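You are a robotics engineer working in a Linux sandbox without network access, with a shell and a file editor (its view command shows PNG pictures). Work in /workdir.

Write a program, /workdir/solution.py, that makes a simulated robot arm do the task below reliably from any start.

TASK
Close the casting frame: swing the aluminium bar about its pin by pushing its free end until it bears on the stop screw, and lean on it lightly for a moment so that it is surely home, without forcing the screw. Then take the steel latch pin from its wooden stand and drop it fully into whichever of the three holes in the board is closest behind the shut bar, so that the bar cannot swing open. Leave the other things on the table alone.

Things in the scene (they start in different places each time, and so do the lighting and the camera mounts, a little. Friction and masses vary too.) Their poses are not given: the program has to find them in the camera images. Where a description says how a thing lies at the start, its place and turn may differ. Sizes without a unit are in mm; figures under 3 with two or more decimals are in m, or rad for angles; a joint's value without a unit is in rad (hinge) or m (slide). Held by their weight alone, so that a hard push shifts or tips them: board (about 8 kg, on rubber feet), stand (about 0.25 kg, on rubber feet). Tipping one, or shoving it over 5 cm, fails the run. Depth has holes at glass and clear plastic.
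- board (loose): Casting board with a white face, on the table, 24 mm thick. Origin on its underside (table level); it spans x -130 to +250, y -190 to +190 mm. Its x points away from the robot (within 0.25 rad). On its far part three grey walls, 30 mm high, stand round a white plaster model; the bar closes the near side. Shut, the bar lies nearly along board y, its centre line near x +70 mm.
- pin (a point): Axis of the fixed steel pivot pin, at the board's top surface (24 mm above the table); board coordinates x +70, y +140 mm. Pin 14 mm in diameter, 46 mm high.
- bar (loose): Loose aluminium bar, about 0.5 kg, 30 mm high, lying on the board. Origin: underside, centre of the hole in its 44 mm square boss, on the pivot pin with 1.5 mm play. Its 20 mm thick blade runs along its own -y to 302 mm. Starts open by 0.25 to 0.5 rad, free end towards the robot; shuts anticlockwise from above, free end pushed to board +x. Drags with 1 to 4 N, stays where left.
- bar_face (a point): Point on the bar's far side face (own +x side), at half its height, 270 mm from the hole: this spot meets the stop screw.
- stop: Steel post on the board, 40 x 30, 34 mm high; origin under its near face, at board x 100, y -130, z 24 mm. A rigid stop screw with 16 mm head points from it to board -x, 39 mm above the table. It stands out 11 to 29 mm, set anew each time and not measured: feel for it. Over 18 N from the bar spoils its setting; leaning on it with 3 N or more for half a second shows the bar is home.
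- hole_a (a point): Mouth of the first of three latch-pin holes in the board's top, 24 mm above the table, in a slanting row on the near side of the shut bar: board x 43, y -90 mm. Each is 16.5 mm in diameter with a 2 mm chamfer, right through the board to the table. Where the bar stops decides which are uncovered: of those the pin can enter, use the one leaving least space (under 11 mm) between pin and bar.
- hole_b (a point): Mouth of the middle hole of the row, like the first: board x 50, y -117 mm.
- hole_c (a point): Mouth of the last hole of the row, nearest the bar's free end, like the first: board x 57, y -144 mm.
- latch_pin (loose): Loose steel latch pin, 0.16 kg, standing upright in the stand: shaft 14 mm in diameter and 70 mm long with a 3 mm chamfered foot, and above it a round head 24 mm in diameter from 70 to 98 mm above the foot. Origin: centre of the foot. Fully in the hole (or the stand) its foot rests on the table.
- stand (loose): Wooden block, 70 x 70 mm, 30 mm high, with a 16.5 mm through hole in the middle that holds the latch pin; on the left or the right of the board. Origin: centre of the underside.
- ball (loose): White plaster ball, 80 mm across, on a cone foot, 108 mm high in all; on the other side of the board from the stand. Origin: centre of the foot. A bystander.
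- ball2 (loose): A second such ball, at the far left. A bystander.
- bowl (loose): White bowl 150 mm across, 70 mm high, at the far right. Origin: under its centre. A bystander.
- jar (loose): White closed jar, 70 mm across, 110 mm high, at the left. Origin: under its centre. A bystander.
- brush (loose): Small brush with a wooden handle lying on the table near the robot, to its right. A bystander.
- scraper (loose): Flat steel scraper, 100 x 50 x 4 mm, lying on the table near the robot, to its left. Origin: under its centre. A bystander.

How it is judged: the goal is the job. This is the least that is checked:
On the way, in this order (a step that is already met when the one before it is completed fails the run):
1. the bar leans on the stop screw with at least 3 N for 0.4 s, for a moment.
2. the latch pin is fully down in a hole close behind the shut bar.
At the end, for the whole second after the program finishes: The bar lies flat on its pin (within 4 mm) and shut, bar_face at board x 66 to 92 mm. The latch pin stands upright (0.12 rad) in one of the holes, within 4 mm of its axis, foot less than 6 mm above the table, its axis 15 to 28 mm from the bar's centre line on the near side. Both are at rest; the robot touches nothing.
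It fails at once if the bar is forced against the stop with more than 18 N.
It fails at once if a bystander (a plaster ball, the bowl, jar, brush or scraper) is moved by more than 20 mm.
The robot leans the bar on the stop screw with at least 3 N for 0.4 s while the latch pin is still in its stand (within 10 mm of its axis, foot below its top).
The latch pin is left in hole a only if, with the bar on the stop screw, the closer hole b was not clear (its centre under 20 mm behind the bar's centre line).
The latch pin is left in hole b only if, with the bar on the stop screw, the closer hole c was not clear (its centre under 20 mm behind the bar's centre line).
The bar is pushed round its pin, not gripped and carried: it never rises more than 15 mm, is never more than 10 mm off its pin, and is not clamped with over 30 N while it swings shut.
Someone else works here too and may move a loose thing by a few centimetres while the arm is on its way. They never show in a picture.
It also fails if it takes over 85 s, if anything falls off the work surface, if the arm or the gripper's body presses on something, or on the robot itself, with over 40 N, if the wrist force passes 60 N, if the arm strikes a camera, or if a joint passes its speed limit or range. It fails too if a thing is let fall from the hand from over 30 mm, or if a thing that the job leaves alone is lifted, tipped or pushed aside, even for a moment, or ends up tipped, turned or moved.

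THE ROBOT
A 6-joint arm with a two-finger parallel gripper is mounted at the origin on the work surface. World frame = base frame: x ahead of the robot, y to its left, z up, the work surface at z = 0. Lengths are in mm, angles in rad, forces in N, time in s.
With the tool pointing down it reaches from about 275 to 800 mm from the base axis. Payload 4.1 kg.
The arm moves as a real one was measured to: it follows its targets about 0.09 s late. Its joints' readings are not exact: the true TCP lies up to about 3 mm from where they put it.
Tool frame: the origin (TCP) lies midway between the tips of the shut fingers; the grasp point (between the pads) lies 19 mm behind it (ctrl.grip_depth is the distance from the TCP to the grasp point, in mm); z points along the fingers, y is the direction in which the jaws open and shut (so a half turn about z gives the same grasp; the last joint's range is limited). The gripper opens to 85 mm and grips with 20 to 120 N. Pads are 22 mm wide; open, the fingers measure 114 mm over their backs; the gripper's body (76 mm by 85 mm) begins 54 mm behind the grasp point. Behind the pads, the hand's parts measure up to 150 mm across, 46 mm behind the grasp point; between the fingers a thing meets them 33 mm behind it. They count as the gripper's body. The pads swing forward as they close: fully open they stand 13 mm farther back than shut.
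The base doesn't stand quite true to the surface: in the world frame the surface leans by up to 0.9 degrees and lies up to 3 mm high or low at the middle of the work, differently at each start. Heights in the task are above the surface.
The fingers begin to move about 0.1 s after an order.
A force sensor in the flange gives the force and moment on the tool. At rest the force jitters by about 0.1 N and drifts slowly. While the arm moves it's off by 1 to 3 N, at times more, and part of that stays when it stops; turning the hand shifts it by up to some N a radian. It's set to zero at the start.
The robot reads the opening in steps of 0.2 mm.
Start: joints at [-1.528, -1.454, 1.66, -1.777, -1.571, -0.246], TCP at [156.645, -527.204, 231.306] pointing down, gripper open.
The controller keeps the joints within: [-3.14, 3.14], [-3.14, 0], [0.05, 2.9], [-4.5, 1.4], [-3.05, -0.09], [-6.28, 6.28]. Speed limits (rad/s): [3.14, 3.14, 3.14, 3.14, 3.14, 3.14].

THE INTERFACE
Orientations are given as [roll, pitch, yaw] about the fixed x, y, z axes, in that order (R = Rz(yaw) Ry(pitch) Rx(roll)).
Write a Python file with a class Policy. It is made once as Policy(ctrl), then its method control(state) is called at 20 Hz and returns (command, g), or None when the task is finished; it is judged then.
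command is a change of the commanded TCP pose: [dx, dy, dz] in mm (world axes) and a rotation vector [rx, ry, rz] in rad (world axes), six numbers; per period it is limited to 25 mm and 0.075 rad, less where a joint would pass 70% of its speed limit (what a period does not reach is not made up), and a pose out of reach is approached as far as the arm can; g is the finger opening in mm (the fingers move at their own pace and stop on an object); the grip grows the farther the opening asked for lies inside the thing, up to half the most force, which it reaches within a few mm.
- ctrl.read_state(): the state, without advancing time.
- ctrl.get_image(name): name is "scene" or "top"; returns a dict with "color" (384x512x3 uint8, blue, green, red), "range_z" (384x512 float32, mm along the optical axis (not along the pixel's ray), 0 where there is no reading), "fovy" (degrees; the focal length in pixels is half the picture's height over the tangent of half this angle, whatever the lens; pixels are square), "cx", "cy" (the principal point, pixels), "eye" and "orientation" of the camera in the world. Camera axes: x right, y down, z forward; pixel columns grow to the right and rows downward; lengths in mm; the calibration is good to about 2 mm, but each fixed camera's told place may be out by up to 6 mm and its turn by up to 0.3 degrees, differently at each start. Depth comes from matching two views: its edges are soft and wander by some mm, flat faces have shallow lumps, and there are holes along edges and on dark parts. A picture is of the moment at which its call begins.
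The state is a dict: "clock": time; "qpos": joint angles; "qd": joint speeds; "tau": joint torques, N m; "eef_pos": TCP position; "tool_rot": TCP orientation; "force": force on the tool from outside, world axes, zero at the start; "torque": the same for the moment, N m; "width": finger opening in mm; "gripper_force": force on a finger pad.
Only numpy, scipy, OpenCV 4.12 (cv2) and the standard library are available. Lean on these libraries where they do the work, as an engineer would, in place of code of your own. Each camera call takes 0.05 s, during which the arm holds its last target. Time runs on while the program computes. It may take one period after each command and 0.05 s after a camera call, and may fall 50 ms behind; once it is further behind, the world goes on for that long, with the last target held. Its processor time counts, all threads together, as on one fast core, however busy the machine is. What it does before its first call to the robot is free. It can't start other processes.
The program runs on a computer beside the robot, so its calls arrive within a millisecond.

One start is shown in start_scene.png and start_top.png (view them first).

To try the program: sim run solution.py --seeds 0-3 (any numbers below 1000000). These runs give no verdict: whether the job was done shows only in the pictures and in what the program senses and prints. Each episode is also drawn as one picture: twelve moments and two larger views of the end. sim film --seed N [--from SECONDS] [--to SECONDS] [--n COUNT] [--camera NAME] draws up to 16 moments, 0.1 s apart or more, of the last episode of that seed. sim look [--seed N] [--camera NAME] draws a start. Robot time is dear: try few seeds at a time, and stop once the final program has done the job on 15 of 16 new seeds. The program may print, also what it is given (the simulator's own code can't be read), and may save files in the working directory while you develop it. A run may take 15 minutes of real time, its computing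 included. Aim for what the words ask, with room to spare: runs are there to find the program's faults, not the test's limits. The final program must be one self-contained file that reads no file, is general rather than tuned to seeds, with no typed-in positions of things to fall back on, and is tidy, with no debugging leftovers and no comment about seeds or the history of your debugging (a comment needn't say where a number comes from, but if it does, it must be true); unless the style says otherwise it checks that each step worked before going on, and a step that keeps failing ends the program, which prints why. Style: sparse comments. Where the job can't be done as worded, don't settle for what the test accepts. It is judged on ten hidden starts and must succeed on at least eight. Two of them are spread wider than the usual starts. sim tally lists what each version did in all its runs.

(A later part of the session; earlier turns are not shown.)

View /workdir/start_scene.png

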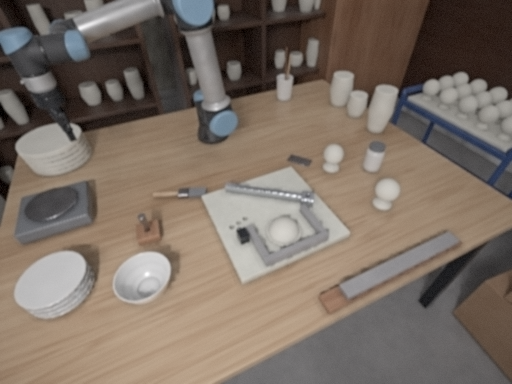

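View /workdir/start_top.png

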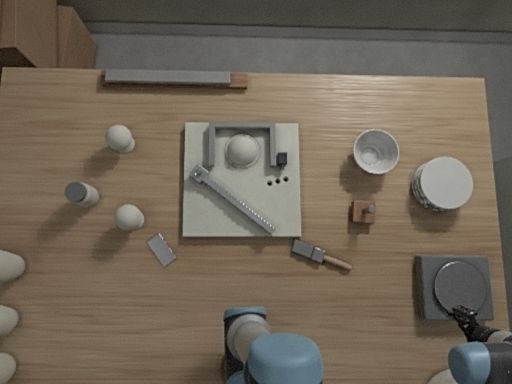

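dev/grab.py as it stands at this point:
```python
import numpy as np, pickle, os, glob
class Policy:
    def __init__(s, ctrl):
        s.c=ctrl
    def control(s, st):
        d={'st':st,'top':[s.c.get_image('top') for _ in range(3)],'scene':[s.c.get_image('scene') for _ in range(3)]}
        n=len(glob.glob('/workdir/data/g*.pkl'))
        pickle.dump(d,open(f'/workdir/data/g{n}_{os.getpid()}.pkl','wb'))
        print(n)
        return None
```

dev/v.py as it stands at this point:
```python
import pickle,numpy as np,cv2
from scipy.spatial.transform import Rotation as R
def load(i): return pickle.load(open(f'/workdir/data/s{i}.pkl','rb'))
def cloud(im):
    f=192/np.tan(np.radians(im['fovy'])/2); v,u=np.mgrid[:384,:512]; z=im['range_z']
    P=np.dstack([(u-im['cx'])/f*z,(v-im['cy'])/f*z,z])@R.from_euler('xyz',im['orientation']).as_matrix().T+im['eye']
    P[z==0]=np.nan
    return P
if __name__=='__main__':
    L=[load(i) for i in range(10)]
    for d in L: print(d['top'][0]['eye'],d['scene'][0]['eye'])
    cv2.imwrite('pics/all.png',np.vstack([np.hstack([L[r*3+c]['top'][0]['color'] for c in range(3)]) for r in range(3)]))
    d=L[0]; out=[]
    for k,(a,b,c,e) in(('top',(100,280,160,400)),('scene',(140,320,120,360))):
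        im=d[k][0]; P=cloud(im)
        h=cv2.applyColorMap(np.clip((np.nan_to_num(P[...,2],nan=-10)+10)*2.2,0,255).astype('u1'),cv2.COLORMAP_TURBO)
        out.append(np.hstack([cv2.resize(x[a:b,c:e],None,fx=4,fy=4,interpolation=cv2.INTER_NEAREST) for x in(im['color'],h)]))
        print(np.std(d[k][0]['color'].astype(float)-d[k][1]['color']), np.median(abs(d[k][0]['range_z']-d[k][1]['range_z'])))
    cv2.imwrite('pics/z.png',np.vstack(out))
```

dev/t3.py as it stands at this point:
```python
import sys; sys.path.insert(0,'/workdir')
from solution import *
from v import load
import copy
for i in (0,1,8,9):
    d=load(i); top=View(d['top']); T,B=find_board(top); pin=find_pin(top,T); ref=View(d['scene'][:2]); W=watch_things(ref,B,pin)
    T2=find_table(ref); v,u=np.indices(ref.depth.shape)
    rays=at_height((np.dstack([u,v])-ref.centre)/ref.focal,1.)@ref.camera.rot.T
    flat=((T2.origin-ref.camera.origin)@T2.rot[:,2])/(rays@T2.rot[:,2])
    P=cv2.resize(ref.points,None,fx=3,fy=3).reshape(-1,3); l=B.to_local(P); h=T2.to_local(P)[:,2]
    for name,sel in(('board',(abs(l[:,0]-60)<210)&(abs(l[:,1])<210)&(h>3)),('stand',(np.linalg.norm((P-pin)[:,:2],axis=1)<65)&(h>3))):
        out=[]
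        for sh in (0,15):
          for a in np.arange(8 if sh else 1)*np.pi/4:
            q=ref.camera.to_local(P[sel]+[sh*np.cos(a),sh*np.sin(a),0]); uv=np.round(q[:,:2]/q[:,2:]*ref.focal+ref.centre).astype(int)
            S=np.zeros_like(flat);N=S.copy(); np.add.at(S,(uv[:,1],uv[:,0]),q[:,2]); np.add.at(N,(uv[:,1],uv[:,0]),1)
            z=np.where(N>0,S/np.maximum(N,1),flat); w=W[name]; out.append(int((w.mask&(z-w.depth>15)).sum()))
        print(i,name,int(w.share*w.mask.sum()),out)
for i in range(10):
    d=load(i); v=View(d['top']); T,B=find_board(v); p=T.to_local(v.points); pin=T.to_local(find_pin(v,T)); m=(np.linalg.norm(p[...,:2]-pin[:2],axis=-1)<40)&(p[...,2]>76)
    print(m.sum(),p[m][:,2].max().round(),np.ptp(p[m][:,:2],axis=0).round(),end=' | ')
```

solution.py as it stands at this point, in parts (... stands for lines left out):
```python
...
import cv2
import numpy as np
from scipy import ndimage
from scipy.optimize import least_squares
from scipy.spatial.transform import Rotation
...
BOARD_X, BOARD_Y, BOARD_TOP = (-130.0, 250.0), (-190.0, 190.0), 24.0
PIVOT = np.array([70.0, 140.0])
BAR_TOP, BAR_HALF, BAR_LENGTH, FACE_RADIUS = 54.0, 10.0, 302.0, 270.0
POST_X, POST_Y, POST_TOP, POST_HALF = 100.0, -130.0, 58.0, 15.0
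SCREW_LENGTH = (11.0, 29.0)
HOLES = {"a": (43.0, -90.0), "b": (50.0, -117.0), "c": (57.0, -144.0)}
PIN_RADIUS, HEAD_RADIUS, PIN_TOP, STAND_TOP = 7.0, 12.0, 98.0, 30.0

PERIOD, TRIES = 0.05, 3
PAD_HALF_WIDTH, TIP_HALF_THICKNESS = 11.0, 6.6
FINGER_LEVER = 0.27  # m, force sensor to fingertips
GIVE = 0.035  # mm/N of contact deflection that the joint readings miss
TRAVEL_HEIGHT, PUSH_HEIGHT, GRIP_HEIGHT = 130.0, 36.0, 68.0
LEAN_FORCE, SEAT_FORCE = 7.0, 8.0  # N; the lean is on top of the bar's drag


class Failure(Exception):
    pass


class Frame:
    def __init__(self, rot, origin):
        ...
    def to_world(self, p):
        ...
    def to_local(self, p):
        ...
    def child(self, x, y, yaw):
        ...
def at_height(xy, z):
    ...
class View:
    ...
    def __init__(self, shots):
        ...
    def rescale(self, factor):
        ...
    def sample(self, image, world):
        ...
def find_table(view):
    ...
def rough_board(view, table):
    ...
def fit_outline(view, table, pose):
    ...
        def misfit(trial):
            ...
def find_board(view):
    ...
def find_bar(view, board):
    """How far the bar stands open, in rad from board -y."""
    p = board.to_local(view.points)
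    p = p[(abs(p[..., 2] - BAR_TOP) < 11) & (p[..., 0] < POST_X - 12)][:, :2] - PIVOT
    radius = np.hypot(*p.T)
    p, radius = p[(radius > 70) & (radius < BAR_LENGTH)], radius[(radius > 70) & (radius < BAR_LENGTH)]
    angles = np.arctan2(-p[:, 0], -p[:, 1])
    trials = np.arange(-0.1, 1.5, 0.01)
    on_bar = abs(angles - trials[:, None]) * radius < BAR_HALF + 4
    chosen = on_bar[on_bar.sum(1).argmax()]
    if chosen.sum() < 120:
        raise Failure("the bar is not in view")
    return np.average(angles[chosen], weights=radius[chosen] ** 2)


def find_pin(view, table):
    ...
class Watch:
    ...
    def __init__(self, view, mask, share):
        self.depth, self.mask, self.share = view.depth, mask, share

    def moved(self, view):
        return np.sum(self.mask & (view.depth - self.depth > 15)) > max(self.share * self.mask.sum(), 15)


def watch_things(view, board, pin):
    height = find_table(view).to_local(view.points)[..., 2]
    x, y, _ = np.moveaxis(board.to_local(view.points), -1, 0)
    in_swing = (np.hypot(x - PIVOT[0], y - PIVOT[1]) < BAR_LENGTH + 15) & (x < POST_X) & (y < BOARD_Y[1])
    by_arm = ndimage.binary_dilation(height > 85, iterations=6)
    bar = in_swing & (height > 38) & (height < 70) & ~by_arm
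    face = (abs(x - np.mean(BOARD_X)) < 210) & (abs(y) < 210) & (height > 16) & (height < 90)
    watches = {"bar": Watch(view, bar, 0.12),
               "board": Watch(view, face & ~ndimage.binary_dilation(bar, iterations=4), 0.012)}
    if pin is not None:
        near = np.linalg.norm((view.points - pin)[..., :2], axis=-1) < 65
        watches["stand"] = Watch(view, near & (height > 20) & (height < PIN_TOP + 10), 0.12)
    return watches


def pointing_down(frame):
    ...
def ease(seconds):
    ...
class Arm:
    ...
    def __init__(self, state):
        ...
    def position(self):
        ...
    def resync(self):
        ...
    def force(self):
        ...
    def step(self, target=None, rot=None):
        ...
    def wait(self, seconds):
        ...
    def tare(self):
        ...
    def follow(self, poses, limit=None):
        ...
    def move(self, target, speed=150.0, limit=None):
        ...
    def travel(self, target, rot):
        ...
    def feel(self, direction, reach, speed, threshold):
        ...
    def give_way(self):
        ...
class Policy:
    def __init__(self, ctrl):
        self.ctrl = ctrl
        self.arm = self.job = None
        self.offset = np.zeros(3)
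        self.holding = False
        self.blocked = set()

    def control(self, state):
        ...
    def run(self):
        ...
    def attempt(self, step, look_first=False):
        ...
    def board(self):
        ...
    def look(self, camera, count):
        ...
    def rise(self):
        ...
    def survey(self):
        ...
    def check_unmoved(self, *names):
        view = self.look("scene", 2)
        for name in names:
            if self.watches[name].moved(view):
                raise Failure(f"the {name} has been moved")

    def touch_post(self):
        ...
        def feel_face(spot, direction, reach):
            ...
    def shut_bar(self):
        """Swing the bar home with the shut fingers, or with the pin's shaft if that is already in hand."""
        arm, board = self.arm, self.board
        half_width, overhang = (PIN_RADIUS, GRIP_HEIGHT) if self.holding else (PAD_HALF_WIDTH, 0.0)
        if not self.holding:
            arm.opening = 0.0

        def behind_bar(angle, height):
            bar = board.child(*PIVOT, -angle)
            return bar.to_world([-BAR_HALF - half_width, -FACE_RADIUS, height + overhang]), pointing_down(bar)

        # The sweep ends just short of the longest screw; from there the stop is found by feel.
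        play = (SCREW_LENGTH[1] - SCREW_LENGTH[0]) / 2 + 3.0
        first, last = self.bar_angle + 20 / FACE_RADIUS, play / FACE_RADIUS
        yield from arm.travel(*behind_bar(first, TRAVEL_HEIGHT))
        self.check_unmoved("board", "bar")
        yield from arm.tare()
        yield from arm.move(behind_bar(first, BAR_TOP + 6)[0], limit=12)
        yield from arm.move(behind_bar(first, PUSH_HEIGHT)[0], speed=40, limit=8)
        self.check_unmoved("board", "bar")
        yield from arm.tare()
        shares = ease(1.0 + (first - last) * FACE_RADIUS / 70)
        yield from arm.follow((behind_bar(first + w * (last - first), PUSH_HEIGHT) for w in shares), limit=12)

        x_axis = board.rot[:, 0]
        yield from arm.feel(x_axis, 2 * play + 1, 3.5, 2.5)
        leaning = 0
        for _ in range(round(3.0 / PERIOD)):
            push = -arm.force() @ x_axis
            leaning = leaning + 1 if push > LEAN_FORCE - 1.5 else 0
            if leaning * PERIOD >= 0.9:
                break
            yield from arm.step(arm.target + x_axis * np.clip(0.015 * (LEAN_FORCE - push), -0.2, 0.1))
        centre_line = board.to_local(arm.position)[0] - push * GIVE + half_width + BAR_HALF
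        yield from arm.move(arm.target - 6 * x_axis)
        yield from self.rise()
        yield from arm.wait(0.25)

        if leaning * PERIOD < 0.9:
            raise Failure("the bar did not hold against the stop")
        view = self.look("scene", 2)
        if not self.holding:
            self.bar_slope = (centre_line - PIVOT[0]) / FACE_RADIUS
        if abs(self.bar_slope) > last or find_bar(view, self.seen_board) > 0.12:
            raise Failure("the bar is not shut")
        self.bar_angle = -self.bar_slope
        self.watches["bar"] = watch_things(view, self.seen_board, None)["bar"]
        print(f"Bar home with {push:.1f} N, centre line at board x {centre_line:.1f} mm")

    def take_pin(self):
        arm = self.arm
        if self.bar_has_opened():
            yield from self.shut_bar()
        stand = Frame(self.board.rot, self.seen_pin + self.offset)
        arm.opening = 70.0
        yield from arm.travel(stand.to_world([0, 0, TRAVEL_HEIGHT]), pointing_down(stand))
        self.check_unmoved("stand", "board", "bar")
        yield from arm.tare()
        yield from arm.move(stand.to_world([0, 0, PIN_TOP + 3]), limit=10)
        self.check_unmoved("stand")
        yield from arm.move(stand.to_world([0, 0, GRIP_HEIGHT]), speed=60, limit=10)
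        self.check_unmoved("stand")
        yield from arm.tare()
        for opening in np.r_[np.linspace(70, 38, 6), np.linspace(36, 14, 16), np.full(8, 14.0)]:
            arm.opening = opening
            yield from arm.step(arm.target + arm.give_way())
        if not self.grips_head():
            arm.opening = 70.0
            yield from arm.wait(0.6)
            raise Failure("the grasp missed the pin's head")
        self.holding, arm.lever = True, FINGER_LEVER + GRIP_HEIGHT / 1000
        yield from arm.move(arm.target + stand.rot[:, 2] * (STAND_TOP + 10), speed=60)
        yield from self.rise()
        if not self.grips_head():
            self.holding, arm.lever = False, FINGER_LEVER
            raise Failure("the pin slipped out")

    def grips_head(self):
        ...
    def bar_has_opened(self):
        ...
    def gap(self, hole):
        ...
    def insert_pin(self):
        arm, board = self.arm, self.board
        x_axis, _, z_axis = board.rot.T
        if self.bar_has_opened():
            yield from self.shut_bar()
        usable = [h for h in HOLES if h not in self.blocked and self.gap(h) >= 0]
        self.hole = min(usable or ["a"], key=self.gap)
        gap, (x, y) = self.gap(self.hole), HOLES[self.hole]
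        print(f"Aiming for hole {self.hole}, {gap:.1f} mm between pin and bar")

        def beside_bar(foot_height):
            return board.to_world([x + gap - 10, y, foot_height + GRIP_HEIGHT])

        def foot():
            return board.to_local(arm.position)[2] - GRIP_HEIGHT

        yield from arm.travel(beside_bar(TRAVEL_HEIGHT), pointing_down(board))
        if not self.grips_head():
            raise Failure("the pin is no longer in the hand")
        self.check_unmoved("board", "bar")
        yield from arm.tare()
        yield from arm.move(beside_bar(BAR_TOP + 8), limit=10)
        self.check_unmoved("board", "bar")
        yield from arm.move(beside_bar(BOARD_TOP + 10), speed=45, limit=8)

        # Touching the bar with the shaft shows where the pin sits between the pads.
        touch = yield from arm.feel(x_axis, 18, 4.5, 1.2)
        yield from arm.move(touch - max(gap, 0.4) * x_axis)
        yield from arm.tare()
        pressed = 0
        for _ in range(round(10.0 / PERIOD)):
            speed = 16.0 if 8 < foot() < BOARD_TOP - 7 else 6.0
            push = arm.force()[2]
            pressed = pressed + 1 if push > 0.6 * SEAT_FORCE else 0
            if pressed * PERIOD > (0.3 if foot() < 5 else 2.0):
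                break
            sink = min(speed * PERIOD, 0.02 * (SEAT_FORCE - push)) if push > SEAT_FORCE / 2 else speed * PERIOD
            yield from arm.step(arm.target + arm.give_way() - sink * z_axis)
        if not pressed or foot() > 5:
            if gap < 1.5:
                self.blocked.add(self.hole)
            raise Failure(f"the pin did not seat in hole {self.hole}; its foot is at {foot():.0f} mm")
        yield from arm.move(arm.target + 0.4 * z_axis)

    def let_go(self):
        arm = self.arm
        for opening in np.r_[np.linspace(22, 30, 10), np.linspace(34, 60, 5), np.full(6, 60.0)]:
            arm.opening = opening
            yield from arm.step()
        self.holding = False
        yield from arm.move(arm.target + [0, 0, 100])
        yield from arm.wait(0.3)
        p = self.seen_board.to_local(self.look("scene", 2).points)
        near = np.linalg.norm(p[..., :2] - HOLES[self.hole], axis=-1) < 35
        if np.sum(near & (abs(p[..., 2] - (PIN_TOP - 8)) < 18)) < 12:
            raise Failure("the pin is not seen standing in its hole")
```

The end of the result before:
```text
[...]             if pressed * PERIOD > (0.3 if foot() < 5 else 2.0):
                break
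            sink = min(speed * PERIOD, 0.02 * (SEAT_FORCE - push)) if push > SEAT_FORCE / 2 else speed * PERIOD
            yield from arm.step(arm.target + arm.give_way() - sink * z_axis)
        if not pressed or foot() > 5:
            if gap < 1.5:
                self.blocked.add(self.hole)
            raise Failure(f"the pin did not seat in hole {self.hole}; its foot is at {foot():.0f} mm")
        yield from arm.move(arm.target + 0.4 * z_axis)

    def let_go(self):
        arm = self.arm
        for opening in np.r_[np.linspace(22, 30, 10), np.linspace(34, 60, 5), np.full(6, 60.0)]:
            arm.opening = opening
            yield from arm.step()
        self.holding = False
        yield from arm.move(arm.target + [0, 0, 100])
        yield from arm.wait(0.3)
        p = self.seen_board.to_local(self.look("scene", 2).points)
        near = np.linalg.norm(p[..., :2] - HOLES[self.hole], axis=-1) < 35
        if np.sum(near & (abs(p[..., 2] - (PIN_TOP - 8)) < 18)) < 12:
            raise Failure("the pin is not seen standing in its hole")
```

```bash
cd /workdir; python3 - <<'E'
s=open('solution.py').read()
def rep(a,b,n=1):
    global s
    assert s.count(a)==n,(a,s.count(a))
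    s=s.replace(a,b)
rep("TRAVEL_HEIGHT, PUSH_HEIGHT, GRIP_HEIGHT = 130.0, 36.0, 68.0\n","TRAVEL_HEIGHT, PUSH_HEIGHT, GRIP_HEIGHT = 138.0, 36.0, 68.0\nJAWS_OPEN, JAWS_GRIP = 62.0, 14.0\n")
rep("arm.opening = 70.0","arm.opening = JAWS_OPEN",2)
rep("np.r_[np.linspace(70, 38, 6), np.linspace(36, 14, 16), np.full(8, 14.0)]","np.r_[np.linspace(JAWS_OPEN, 38, 5), np.linspace(36, JAWS_GRIP, 16), np.full(8, JAWS_GRIP)]")
rep("np.linspace(34, 60, 5), np.full(6, 60.0)","np.linspace(34, JAWS_OPEN, 5), np.full(6, JAWS_OPEN)")
rep('''        self.arm = self.job = None
''','''        self.arm = self.home = self.job = None
        self.seen_board = self.seen_pin = self.bar_angle = self.watches = None
        self.bar_slope = self.hole = None
''')
rep("        play = (SCREW","        spread = (SCREW"); rep("play / FACE","spread / FACE"); rep("2 * play + 1","2 * spread + 1")
rep('''    p, radius = p[(radius > 70) & (radius < BAR_LENGTH)], radius[(radius > 70) & (radius < BAR_LENGTH)]
''','''    blade = (radius > 70) & (radius < BAR_LENGTH)
    p, radius = p[blade], radius[blade]
''')
rep('''        def foot():
            return board.to_local(arm.position)[2] - GRIP_HEIGHT

''','')
rep("        x_axis, _, z_axis = board.rot.T\n","        x_axis = board.rot[:, 0]\n")
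rep('''        yield from arm.move(touch - max(gap, 0.4) * x_axis)
        yield from arm.tare()
''','''        yield from arm.move(touch - max(gap, 0.4) * x_axis)
        yield from self.seat_pin()

    def seat_pin(self):
        """Lower the pin, giving way sideways, until its foot rests on the table."""
        arm, board = self.arm, self.board
        z_axis = board.rot[:, 2]

        def foot():
            return board.to_local(arm.position)[2] - GRIP_HEIGHT

        yield from arm.tare()
''')
rep("            if gap < 1.5:","            if self.gap(self.hole) < 1.5:")
open('solution.py','w').write(s)
E
python3 -m pyflakes solution.py 2>/dev/null; sim run solution.py --seeds 100-107
```

```text
seed 100: ran (57.43 s, 0.17 s of it while the program computed)
  peaks (forces smoothed over 0.04 s; joint_speed as a share of its limit): {'wrist_N': 9.09, 'joint_speed': 0.38}
  printed:
    Camera offset by touch: [ 3.9  7.6 -0.1]
    Bar home with 6.9 N, centre line at board x 78.0 mm
    Aiming for hole c, 4.4 mm between pin and bar
    Done: the latch pin is in hole c.
seed 101: ran (52.8 s, 0.15 s of it while the program computed)
  peaks (forces smoothed over 0.04 s; joint_speed as a share of its limit): {'wrist_N': 9.1, 'joint_speed': 0.34}
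  printed:
    Camera offset by touch: [1.4 0.1 1.6]
    Bar home with 6.9 N, centre line at board x 66.1 mm
    Aiming for hole a, 6.6 mm between pin and bar
    Done: the latch pin is in hole a.
seed 102: ran (56.58 s, 0.12 s of it while the program computed)
  peaks (forces smoothed over 0.04 s; joint_speed as a share of its limit): {'wrist_N': 10.13, 'joint_speed': 0.39}
  printed:
    Camera offset by touch: [-2.8 -4.6 -3.9]
    Bar home with 6.9 N, centre line at board x 75.2 mm
    Aiming for hole c, 1.5 mm between pin and bar
    Done: the latch pin is in hole c.
seed 103: ran (53.09 s, 0.19 s of it while the program computed)
  peaks (forces smoothed over 0.04 s; joint_speed as a share of its limit): {'wrist_N': 9.09, 'joint_speed': 0.28}
  printed:
    Camera offset by touch: [  0.9 -10.9   4. ]
    Bar home with 6.9 N, centre line at board x 75.9 mm
    Aiming for hole c, 2.2 mm between pin and bar
    Done: the latch pin is in hole c.
seed 104: ran (54.19 s, 0.14 s of it while the program computed)
  peaks (forces smoothed over 0.04 s; joint_speed as a share of its limit): {'wrist_N': 9.74, 'joint_speed': 0.41}
  printed:
    Camera offset by touch: [ 6.7 -3.1  4.1]
    Bar home with 6.9 N, centre line at board x 67.6 mm
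    Aiming for hole b, 0.7 mm between pin and bar
    Done: the latch pin is in hole b.
seed 105: ran (52.9 s, 0.15 s of it while the program computed)
  peaks (forces smoothed over 0.04 s; joint_speed as a share of its limit): {'wrist_N': 8.9, 'joint_speed': 0.36}
  printed:
    Camera offset by touch: [-4.3 -7.7  1.2]
    Bar home with 7.0 N, centre line at board x 67.9 mm
    Aiming for hole b, 1.0 mm between pin and bar
    Done: the latch pin is in hole b.
seed 106: ran (59.45 s, 0.15 s of it while the program computed)
  peaks (forces smoothed over 0.04 s; joint_speed as a share of its limit): {'wrist_N': 9.35, 'joint_speed': 0.38}
  printed:
    Camera offset by touch: [3.  4.  1.1]
    Bar home with 7.0 N, centre line at board x 77.8 mm
    Aiming for hole c, 4.2 mm between pin and bar
    Done: the latch pin is in hole c.
seed 107: ran (57.57 s, 0.12 s of it while the program computed)
  peaks (forces smoothed over 0.04 s; joint_speed as a share of its limit): {'wrist_N': 8.97, 'joint_speed': 0.35}
  printed:
    Camera offset by touch: [1.3 6.  0.7]
    Bar home with 7.0 N, centre line at board x 69.5 mm
    Aiming for hole b, 2.6 mm between pin and bar
    Done: the latch pin is in hole b.
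seed 100 drawn, picture: /workdir/pics/film_31_100.png
seed 101 drawn, picture: /workdir/pics/film_31_101.png
seed 102 drawn, picture: /workdir/pics/film_31_102.png
seed 103 drawn, picture: /workdir/pics/film_31_103.png
seed 104 drawn, picture: /workdir/pics/film_31_104.png
seed 105 drawn, picture: /workdir/pics/film_31_105.png
seed 106 drawn, picture: /workdir/pics/film_31_106.png
seed 107 drawn, picture: /workdir/pics/film_31_107.png
8 run
```

```bash
cd /workdir; sim run solution.py --seeds 108-115; sim tally | tail -3
python3 - <<'E'
import cv2,glob,numpy as np
fs=[glob.glob(f'pics/film_*_{s}.png')[0] for s in range(100,116)]
t=[cv2.resize(cv2.imread(f)[860:1080,760:1060],None,fx=1.6,fy=1.6,interpolation=cv2.INTER_CUBIC) for f in fs]
cv2.imwrite('pics/ends.png',np.vstack([np.hstack(t[i:i+4]) for i in range(0,16,4)]))
E
```

View /workdir/pics/ends.png

```text
seed 108: ran (52.63 s, 0.13 s of it while the program computed)
  peaks (forces smoothed over 0.04 s; joint_speed as a share of its limit): {'wrist_N': 9.42, 'joint_speed': 0.37}
  printed:
    Camera offset by touch: [1.7 2.6 0.2]
    Bar home with 7.0 N, centre line at board x 65.2 mm
    Aiming for hole a, 5.9 mm between pin and bar
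    Done: the latch pin is in hole a.
seed 109: ran (58.18 s, 0.12 s of it while the program computed)
  peaks (forces smoothed over 0.04 s; joint_speed as a share of its limit): {'wrist_N': 9.18, 'joint_speed': 0.43}
  printed:
    Camera offset by touch: [4.1 8.7 0. ]
    Bar home with 7.0 N, centre line at board x 71.5 mm
    Aiming for hole b, 4.4 mm between pin and bar
    Done: the latch pin is in hole b.
seed 110: ran (62.03 s, 0.42 s of it while the program computed)
  peaks (forces smoothed over 0.04 s; joint_speed as a share of its limit): {'wrist_N': 9.14, 'joint_speed': 0.39}
  printed:
    Camera offset by touch: [13.  -0.4  2.1]
    shut_bar at 31.5 s: the bar is not in view
    shut_bar at 45.9 s: the bar is not in view
    shut_bar at 60.4 s: the bar is not in view
    Stopped: shut_bar failed 3 times.
seed 111: ran (59.22 s, 0.22 s of it while the program computed)
  peaks (forces smoothed over 0.04 s; joint_speed as a share of its limit): {'wrist_N': 8.91, 'joint_speed': 0.32}
  printed:
    Camera offset by touch: [ 3.   7.2 -1. ]
    Bar home with 7.0 N, centre line at board x 74.4 mm
    Aiming for hole c, 0.6 mm between pin and bar
    Done: the latch pin is in hole c.
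seed 112: ran (53.27 s, 0.17 s of it while the program computed)
  peaks (forces smoothed over 0.04 s; joint_speed as a share of its limit): {'wrist_N': 9.64, 'joint_speed': 0.46}
  printed:
    Camera offset by touch: [ 1.6 -6.1 -3.3]
    Bar home with 7.0 N, centre line at board x 62.2 mm
    Aiming for hole a, 3.3 mm between pin and bar
    Done: the latch pin is in hole a.
seed 113: ran (52.9 s, 0.15 s of it while the program computed)
  peaks (forces smoothed over 0.04 s; joint_speed as a share of its limit): {'wrist_N': 8.97, 'joint_speed': 0.36}
  printed:
    Camera offset by touch: [-3.  -2.4 -0.1]
    Bar home with 7.0 N, centre line at board x 69.0 mm
    Aiming for hole b, 2.1 mm between pin and bar
    Done: the latch pin is in hole b.
seed 114: ran (58.33 s, 0.17 s of it while the program computed)
  peaks (forces smoothed over 0.04 s; joint_speed as a share of its limit): {'wrist_N': 9.98, 'joint_speed': 0.32}
  printed:
    Camera offset by touch: [ 7.   6.9 -1.8]
    Bar home with 7.0 N, centre line at board x 71.6 mm
    Aiming for hole b, 4.6 mm between pin and bar
    Done: the latch pin is in hole b.
seed 115: ran (52.46 s, 0.11 s of it while the program computed)
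  peaks (forces smoothed over 0.04 s; joint_speed as a share of its limit): {'wrist_N': 8.99, 'joint_speed': 0.39}
  printed:
    Camera offset by touch: [ 2.7 -1.  -1.6]
    Bar home with 7.0 N, centre line at board x 60.8 mm
    Aiming for hole a, 2.2 mm between pin and bar
    Done: the latch pin is in hole a.
seed 108 drawn, picture: /workdir/pics/film_39_108.png
seed 109 drawn, picture: /workdir/pics/film_39_109.png
seed 110 drawn, picture: /workdir/pics/film_39_110.png
seed 111 drawn, picture: /workdir/pics/film_39_111.png
seed 112 drawn, picture: /workdir/pics/film_39_112.png
seed 113 drawn, picture: /workdir/pics/film_39_113.png
seed 114 drawn, picture: /workdir/pics/film_39_114.png
seed 115 drawn, picture: /workdir/pics/film_39_115.png
8 run
version 7, dev/runA.py: 1 runs, on seeds 2; peak wrist force 9 N, highest fall 0 mm, largest shift of a thing to be left alone 19 mm
version 8, dev/runB.py: 1 runs, on seeds 5; peak wrist force 10 N, highest fall 0 mm, largest shift of a thing to be left alone 0 mm
version 9, solution.py as it stands: 16 runs, on seeds 100-115; peak wrist force 10 N, highest fall 0 mm, largest shift of a thing to be left alone 1 mm
```

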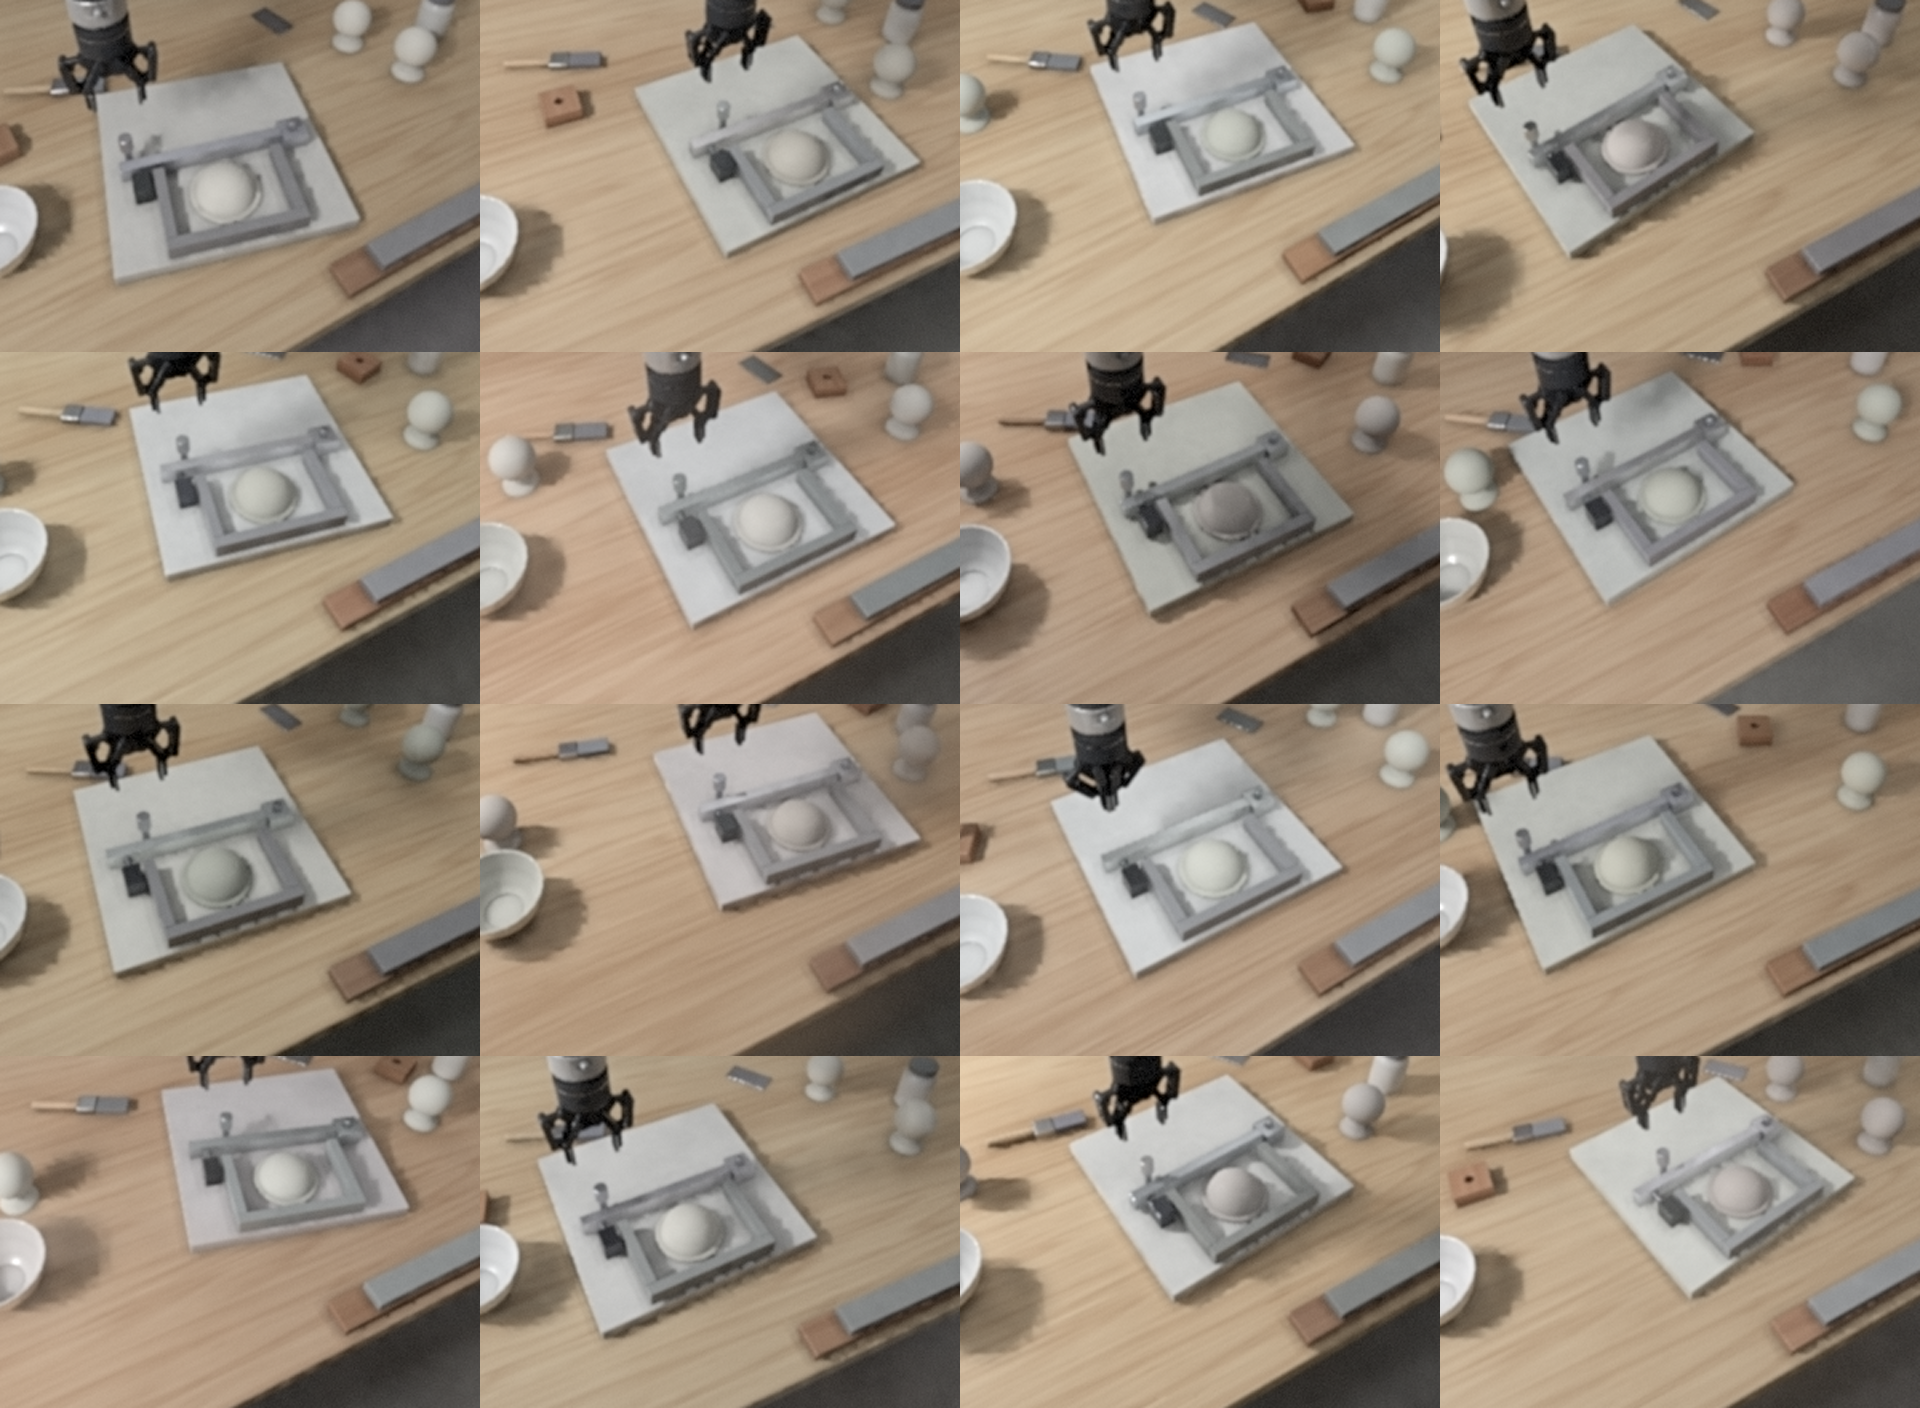

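```bash
cd /workdir; sim run dev/grab.py --seeds 110 >/dev/null; mv data/g*.pkl data/s110.pkl; cat > dev/t4.py <<'E'
import sys; sys.path.insert(0,'/workdir')
from solution import *
from v import load
for i in list(range(10))+[110]:
    d=load(i); top=View(d['top']); T,B=find_board(top); pin=find_pin(top,T); s=View(d['scene'][:2])
    p=B.to_local(s.points); h=find_table(s).to_local(s.points)[...,2]
    head=(np.linalg.norm((s.points-pin)[...,:2],axis=-1)<60)&(h>75)&(h<110)
    T2=find_table(s); B2=T2.child(*fit_outline(s,T2,np.r_[rough_board(s,T2),1])[:3])
    print(i,'scene-top at bar',(B.to_local(B2.to_world([70,0,54]))-[70,0,54]).round(1),'head px',head.sum(),np.median((s.points-pin)[head][:,:2],axis=0).round(),{k:int(w.mask.sum()) for k,w in watch_things(s,B,pin).items()})
E
python3 dev/t4.py
```

```text
0 scene-top at bar [-8.  -2.5 -2.5] head px 16 [-6.  3.] {'bar': 809, 'board': 9490, 'stand': 226}
1 scene-top at bar [ 1.4 -8.5 -5.4] head px 62 [10. -9.] {'bar': 766, 'board': 9005, 'stand': 494}
2 scene-top at bar [-7.6  1.7 -8.3] head px 22 [-6.  5.] {'bar': 810, 'board': 8508, 'stand': 249}
3 scene-top at bar [-0.6  3.  -7. ] head px 23 [-2.  4.] {'bar': 762, 'board': 8933, 'stand': 255}
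4 scene-top at bar [0.1 1.6 2.9] head px 41 [11. -1.] {'bar': 811, 'board': 9757, 'stand': 465}
5 scene-top at bar [-1.9 -0.3 -5.3] head px 61 [ 6. -4.] {'bar': 798, 'board': 9548, 'stand': 543}
6 scene-top at bar [ 6.9  0.7 -1.4] head px 54 [12.  2.] {'bar': 702, 'board': 8676, 'stand': 490}
7 scene-top at bar [ 0.7  2.2 -2.4] head px 49 [3. 3.] {'bar': 772, 'board': 8699, 'stand': 482}
8 scene-top at bar [ 9.5 -2.4 -9.5] head px 42 [10.  2.] {'bar': 596, 'board': 7449, 'stand': 421}
9 scene-top at bar [-8.3  0.2 -2.8] head px 23 [-6.  5.] {'bar': 785, 'board': 8917, 'stand': 243}
110 scene-top at bar [11.8  0.5 -9.9] head px 48 [12.  1.] {'bar': 697, 'board': 9476, 'stand': 501}
```

```bash
cd /workdir; python3 - <<'E'
s=open('solution.py').read()
def rep(a,b,n=1):
    global s
    assert s.count(a)==n,(a,s.count(a))
    s=s.replace(a,b)
rep('''        view = self.look("scene", 2)
        if not self.holding:
            self.bar_slope = (centre_line - PIVOT[0]) / FACE_RADIUS
        if abs(self.bar_slope) > last or find_bar(view, self.seen_board) > 0.12:
            raise Failure("the bar is not shut")
        self.bar_angle = -self.bar_slope
        self.watches["bar"] = watch_things(view, self.seen_board, None)["bar"]
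''','''        if not self.holding:
            # A finger that had missed the bar would meet the screw a bar's thickness farther on.
            if abs(centre_line - PIVOT[0]) > spread - 1.5:
                raise Failure("the bar is not on the stop screw")
            self.bar_slope = (centre_line - PIVOT[0]) / FACE_RADIUS
        self.bar_angle = -self.bar_slope
        self.watches["bar"] = watch_things(self.look("scene", 2), self.seen_board, None)["bar"]
''')
rep('''def watch_things(view, board, pin):
''','''def watch_things(view, board, pin):
    """The regions are generous, since board and pin come from the other camera."""
''')
rep("BAR_LENGTH + 15) & (x < POST_X) &","BAR_LENGTH + 20) & (x < POST_X + 10) &")
rep("axis=-1) < 65","axis=-1) < 70")
rep('''        p = self.seen_board.to_local(self.look("scene", 2).points)
        near = np.linalg.norm(p[..., :2] - HOLES[self.hole], axis=-1) < 35
        if np.sum(near & (abs(p[..., 2] - (PIN_TOP - 8)) < 18)) < 12:
''','''        view = self.look("scene", 2)
        height = find_table(view).to_local(view.points)[..., 2]
        near = np.linalg.norm(self.seen_board.to_local(view.points)[..., :2] - HOLES[self.hole], axis=-1) < 45
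        if np.sum(near & (height > 72) & (height < PIN_TOP + 12)) < 10:
''')
open('solution.py','w').write(s)
E
python3 dev/t4.py | tail -3; python3 dev/t3.py | head -8; sim run solution.py --seeds 110; sim run solution.py --seeds 200-205
```

```text
8 scene-top at bar [ 9.5 -2.4 -9.5] head px 42 [10.  2.] {'bar': 642, 'board': 7283, 'stand': 423}
9 scene-top at bar [-8.3  0.2 -2.8] head px 23 [-6.  5.] {'bar': 878, 'board': 8720, 'stand': 243}
110 scene-top at bar [11.8  0.5 -9.9] head px 48 [12.  1.] {'bar': 763, 'board': 9267, 'stand': 502}
0 board 111 [0, 524, 930, 865, 1296, 1221, 793, 746, 697]
0 stand 27 [1, 73, 85, 75, 48, 75, 90, 64, 48]
1 board 105 [0, 528, 758, 958, 1111, 1077, 1223, 635, 730]
1 stand 59 [1, 89, 147, 170, 165, 130, 144, 181, 146]
8 board 87 [0, 491, 586, 778, 941, 912, 1020, 575, 599]
8 stand 50 [1, 77, 134, 162, 156, 108, 127, 151, 116]
9 board 104 [0, 472, 805, 886, 1051, 1082, 1211, 654, 731]
9 stand 29 [0, 76, 98, 75, 76, 80, 99, 83, 41]
seed 110: ran (54.64 s, 0.29 s of it while the program computed)
  peaks (forces smoothed over 0.04 s; joint_speed as a share of its limit): {'wrist_N': 9.17, 'joint_speed': 0.39}
  printed:
    Camera offset by touch: [13.  -0.4  2.1]
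    Bar home with 7.0 N, centre line at board x 65.2 mm
    Aiming for hole a, 5.9 mm between pin and bar
    Done: the latch pin is in hole a.
seed 110 drawn, picture: /workdir/pics/film_41_110.png
1 run
seed 200: ran (58.15 s, 0.15 s of it while the program computed)
  peaks (forces smoothed over 0.04 s; joint_speed as a share of its limit): {'wrist_N': 9.87, 'joint_speed': 0.41}
  printed:
    Camera offset by touch: [ 6.8  3.1 -4.2]
    Bar home with 7.0 N, centre line at board x 71.0 mm
    Aiming for hole b, 4.0 mm between pin and bar
    Done: the latch pin is in hole b.
seed 201: ran (54.74 s, 0.19 s of it while the program computed)
  peaks (forces smoothed over 0.04 s; joint_speed as a share of its limit): {'wrist_N': 9.08, 'joint_speed': 0.34}
  printed:
    Camera offset by touch: [ 2.3 -2.4  2.3]
    Bar home with 7.0 N, centre line at board x 72.9 mm
    Aiming for hole b, 5.8 mm between pin and bar
    Done: the latch pin is in hole b.
seed 202: ran (54.21 s, 0.16 s of it while the program computed)
  peaks (forces smoothed over 0.04 s; joint_speed as a share of its limit): {'wrist_N': 8.84, 'joint_speed': 0.39}
  printed:
    Camera offset by touch: [ 0.6  0.7 -1.9]
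    Bar home with 6.9 N, centre line at board x 66.2 mm
    Aiming for hole a, 6.8 mm between pin and bar
    Done: the latch pin is in hole a.
seed 203: ran (52.58 s, 0.18 s of it while the program computed)
  peaks (forces smoothed over 0.04 s; joint_speed as a share of its limit): {'wrist_N': 9.6, 'joint_speed': 0.34}
  printed:
    Camera offset by touch: [ 3.3 -9.2 -1.8]
    Bar home with 7.0 N, centre line at board x 66.5 mm
    Aiming for hole a, 7.0 mm between pin and bar
    Done: the latch pin is in hole a.
seed 204: ran (52.76 s, 0.26 s of it while the program computed)
  peaks (forces smoothed over 0.04 s; joint_speed as a share of its limit): {'wrist_N': 9.86, 'joint_speed': 0.37}
  printed:
    Camera offset by touch: [-1.6  3.3  0.7]
    Bar home with 7.0 N, centre line at board x 61.0 mm
    Aiming for hole a, 2.3 mm between pin and bar
    Done: the latch pin is in hole a.
seed 205: ran (52.68 s, 0.18 s of it while the program computed)
  peaks (forces smoothed over 0.04 s; joint_speed as a share of its limit): {'wrist_N': 8.85, 'joint_speed': 0.35}
  printed:
    Camera offset by touch: [ 1.6 -4.3 -1. ]
    Bar home with 7.0 N, centre line at board x 68.3 mm
    Aiming for hole b, 1.4 mm between pin and bar
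    Done: the latch pin is in hole b.
seed 200 drawn, picture: /workdir/pics/film_47_200.png
seed 201 drawn, picture: /workdir/pics/film_47_201.png
seed 202 drawn, picture: /workdir/pics/film_47_202.png
seed 203 drawn, picture: /workdir/pics/film_47_203.png
seed 204 drawn, picture: /workdir/pics/film_47_204.png
seed 205 drawn, picture: /workdir/pics/film_47_205.png
6 run
```

```bash
cd /workdir; sim run solution.py --seeds 206-210 | grep -v drawn; sim run solution.py --seeds 211-215 | grep -v drawn; sim tally | tail -2
python3 - <<'E'
import cv2,glob,numpy as np
fs=[glob.glob(f'pics/film_*_{s}.png')[0] for s in range(200,216)]
t=[cv2.resize(cv2.imread(f)[860:1080,760:1060],None,fx=1.6,fy=1.6,interpolation=cv2.INTER_CUBIC) for f in fs]
cv2.imwrite('pics/ends.png',np.vstack([np.hstack(t[i:i+4]) for i in range(0,16,4)]))
E
grep -n "#\|open(\|print" solution.py; wc -l solution.py
```

View /workdir/pics/ends.png

```text
seed 206: ran (55.25 s, 0.15 s of it while the program computed)
  peaks (forces smoothed over 0.04 s; joint_speed as a share of its limit): {'wrist_N': 9.43, 'joint_speed': 0.4}
  printed:
    Camera offset by touch: [ 2.1 -2.3  4.7]
    Bar home with 7.0 N, centre line at board x 76.6 mm
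    Aiming for hole c, 2.9 mm between pin and bar
    Done: the latch pin is in hole c.
seed 207: ran (56.97 s, 0.12 s of it while the program computed)
  peaks (forces smoothed over 0.04 s; joint_speed as a share of its limit): {'wrist_N': 8.53, 'joint_speed': 0.34}
  printed:
    Camera offset by touch: [ 8.  -1.2 -3.8]
    Bar home with 7.0 N, centre line at board x 75.2 mm
    Aiming for hole c, 1.4 mm between pin and bar
    Done: the latch pin is in hole c.
seed 208: ran (57.4 s, 0.15 s of it while the program computed)
  peaks (forces smoothed over 0.04 s; joint_speed as a share of its limit): {'wrist_N': 9.68, 'joint_speed': 0.42}
  printed:
    Camera offset by touch: [3.6 1.7 1.3]
    Bar home with 7.0 N, centre line at board x 77.2 mm
    Aiming for hole c, 3.5 mm between pin and bar
    Done: the latch pin is in hole c.
seed 209: ran (53.15 s, 0.15 s of it while the program computed)
  peaks (forces smoothed over 0.04 s; joint_speed as a share of its limit): {'wrist_N': 8.85, 'joint_speed': 0.42}
  printed:
    Camera offset by touch: [3.1 6.1 0.1]
    Bar home with 7.0 N, centre line at board x 63.3 mm
    Aiming for hole a, 4.3 mm between pin and bar
    Done: the latch pin is in hole a.
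seed 210: ran (52.7 s, 0.1 s of it while the program computed)
  peaks (forces smoothed over 0.04 s; joint_speed as a share of its limit): {'wrist_N': 9.74, 'joint_speed': 0.3}
  printed:
    Camera offset by touch: [ 3.1  9.  -1.9]
    Bar home with 6.9 N, centre line at board x 61.1 mm
    Aiming for hole a, 2.4 mm between pin and bar
    Done: the latch pin is in hole a.
5 run
seed 211: ran (53.96 s, 0.16 s of it while the program computed)
  peaks (forces smoothed over 0.04 s; joint_speed as a share of its limit): {'wrist_N': 9.1, 'joint_speed': 0.39}
  printed:
    Camera offset by touch: [8.3 2.7 5.2]
    Bar home with 7.0 N, centre line at board x 66.6 mm
    Aiming for hole a, 7.1 mm between pin and bar
    Done: the latch pin is in hole a.
seed 212: ran (52.41 s, 0.16 s of it while the program computed)
  peaks (forces smoothed over 0.04 s; joint_speed as a share of its limit): {'wrist_N': 8.95, 'joint_speed': 0.34}
  printed:
    Camera offset by touch: [ 1.1  1.9 -0.7]
    Bar home with 6.9 N, centre line at board x 63.9 mm
    Aiming for hole a, 4.8 mm between pin and bar
    Done: the latch pin is in hole a.
seed 213: ran (54.14 s, 0.14 s of it while the program computed)
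  peaks (forces smoothed over 0.04 s; joint_speed as a share of its limit): {'wrist_N': 9.11, 'joint_speed': 0.37}
  printed:
    Camera offset by touch: [ 7.1 -6.  -1.8]
    Bar home with 7.0 N, centre line at board x 68.0 mm
    Aiming for hole b, 1.1 mm between pin and bar
    Done: the latch pin is in hole b.
seed 214: ran (55.79 s, 0.14 s of it while the program computed)
  peaks (forces smoothed over 0.04 s; joint_speed as a share of its limit): {'wrist_N': 11.82, 'joint_speed': 0.32}
  printed:
    Camera offset by touch: [5.4 1.8 1.2]
    Bar home with 6.9 N, centre line at board x 69.2 mm
    Aiming for hole b, 2.2 mm between pin and bar
    Done: the latch pin is in hole b.
seed 215: ran (53.42 s, 0.12 s of it while the program computed)
  peaks (forces smoothed over 0.04 s; joint_speed as a share of its limit): {'wrist_N': 9.42, 'joint_speed': 0.31}
  printed:
    Camera offset by touch: [ 3.7 -1.8  1.6]
    Bar home with 7.0 N, centre line at board x 70.2 mm
    Aiming for hole b, 3.2 mm between pin and bar
    Done: the latch pin is in hole b.
5 run
version 9, solution.py: 16 runs, on seeds 100-115; peak wrist force 10 N, highest fall 0 mm, largest shift of a thing to be left alone 1 mm
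version 10, solution.py as it stands: 17 runs, on seeds 110,200-215; peak wrist force 12 N, highest fall 0 mm, largest shift of a thing to be left alone 0 mm
10:# Task geometry: mm, board frame, heights above the table.
21:FINGER_LEVER = 0.27  # m, force sensor to fingertips
22:GIVE = 0.035  # mm/N of contact deflection that the joint readings miss
25:LEAN_FORCE, SEAT_FORCE = 7.0, 8.0  # N; the lean is on top of the bar's drag
335:            print(f"Done: the latch pin is in hole {self.hole}.")
337:            print(f"Stopped: {failure}.")
346:                print(f"{step.__name__} at {self.arm.state['clock']:.1f} s: {failure}")
408:        print("Camera offset by touch:", self.offset.round(1))
421:        # The sweep ends just short of the longest screw; from there the stop is found by feel.
451:            # A finger that had missed the bar would meet the screw a bar's thickness farther on.
457:        print(f"Bar home with {push:.1f} N, centre line at board x {centre_line:.1f} mm")
506:        print(f"Aiming for hole {self.hole}, {gap:.1f} mm between pin and bar")
520:        # Touching the bar with the shaft shows where the pin sits between the pads.
561 solution.py
```

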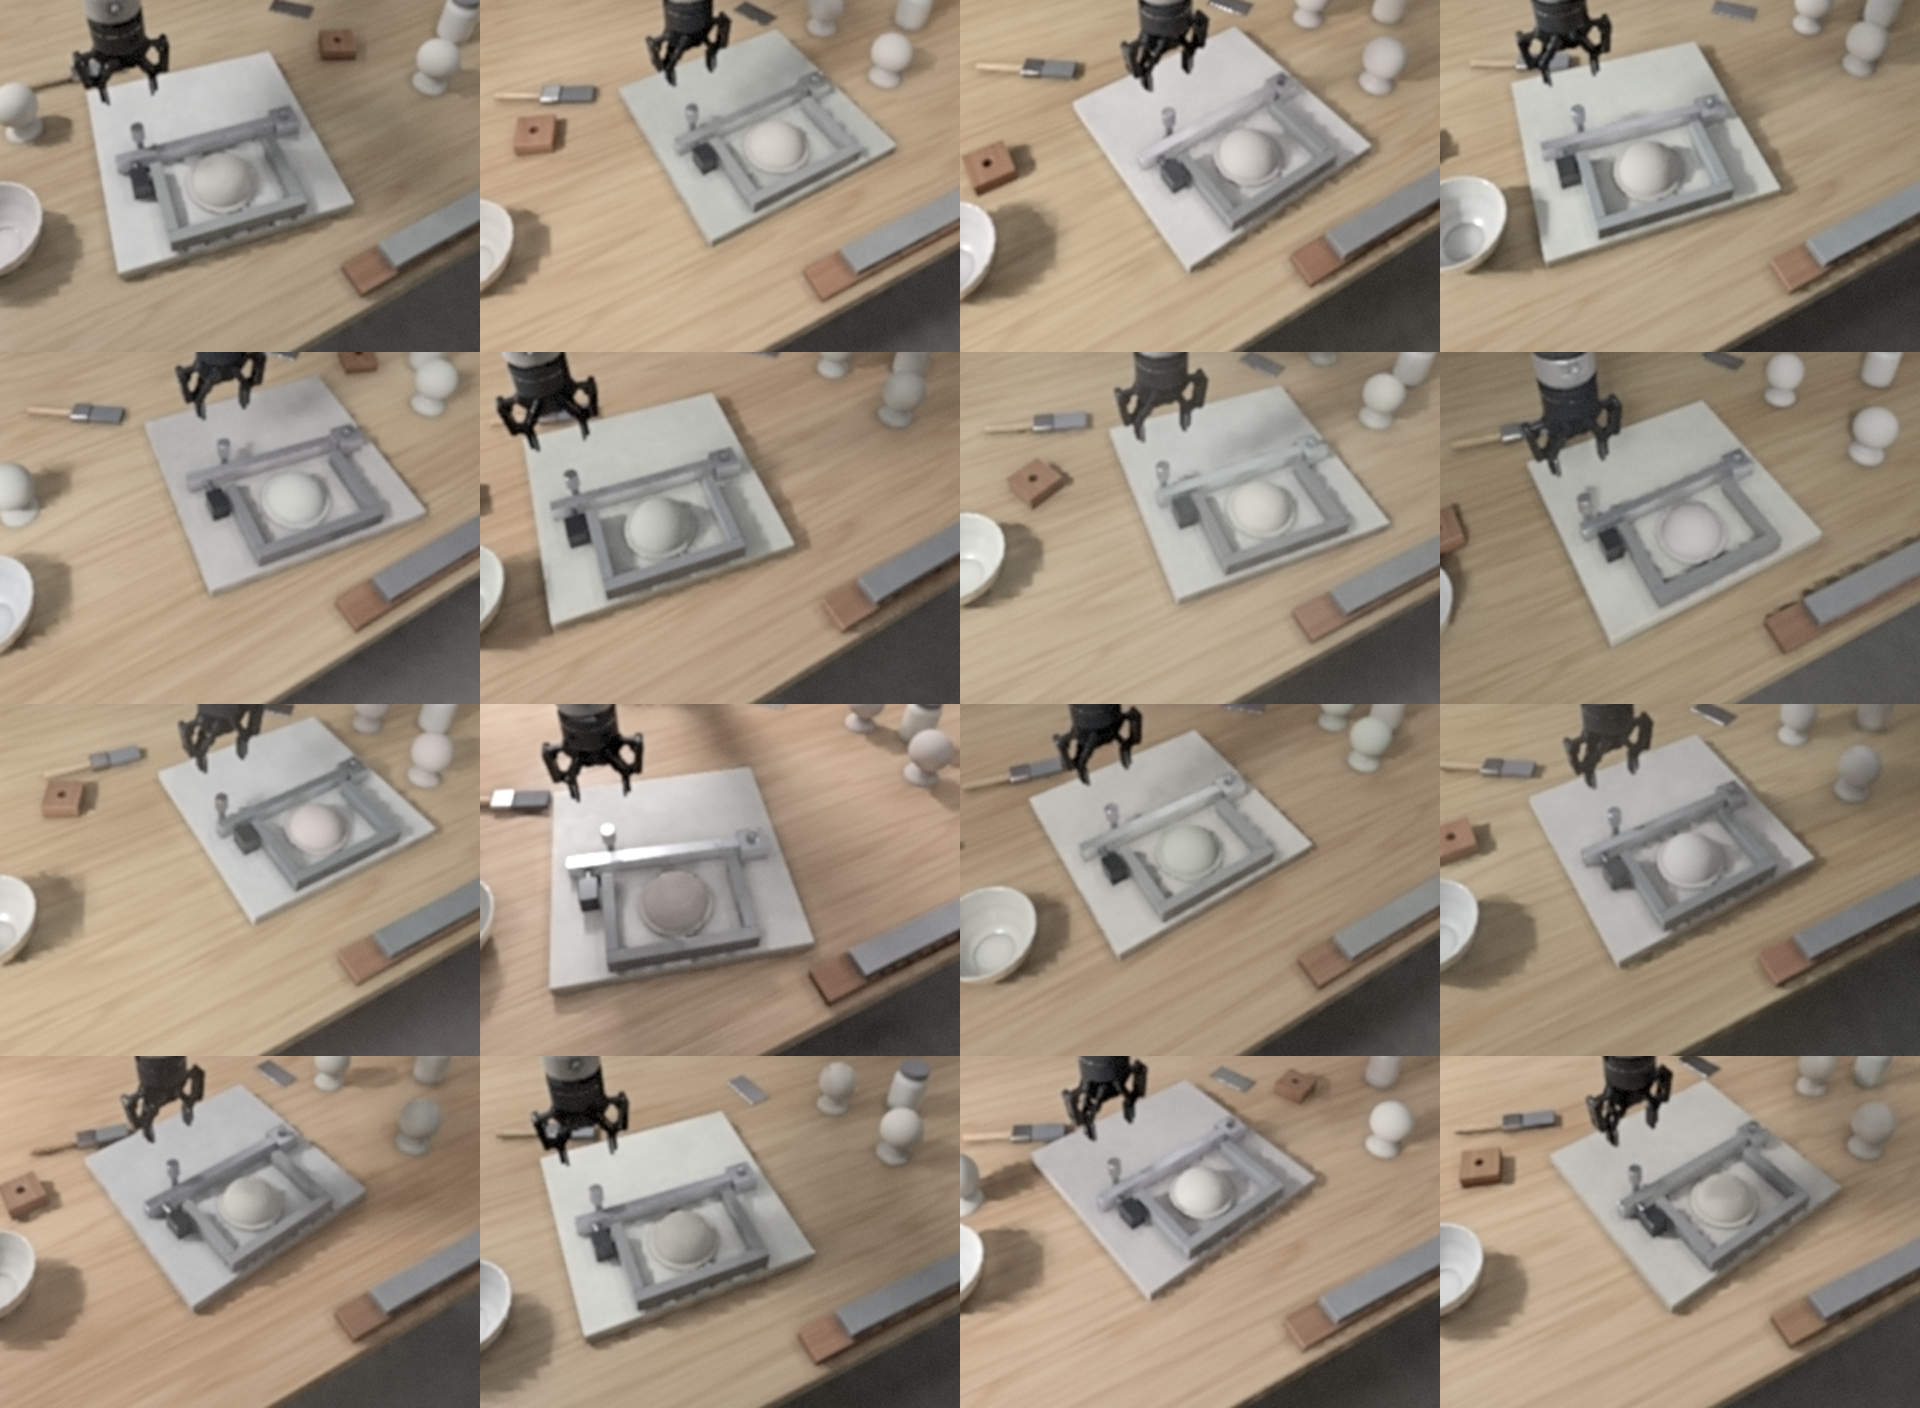

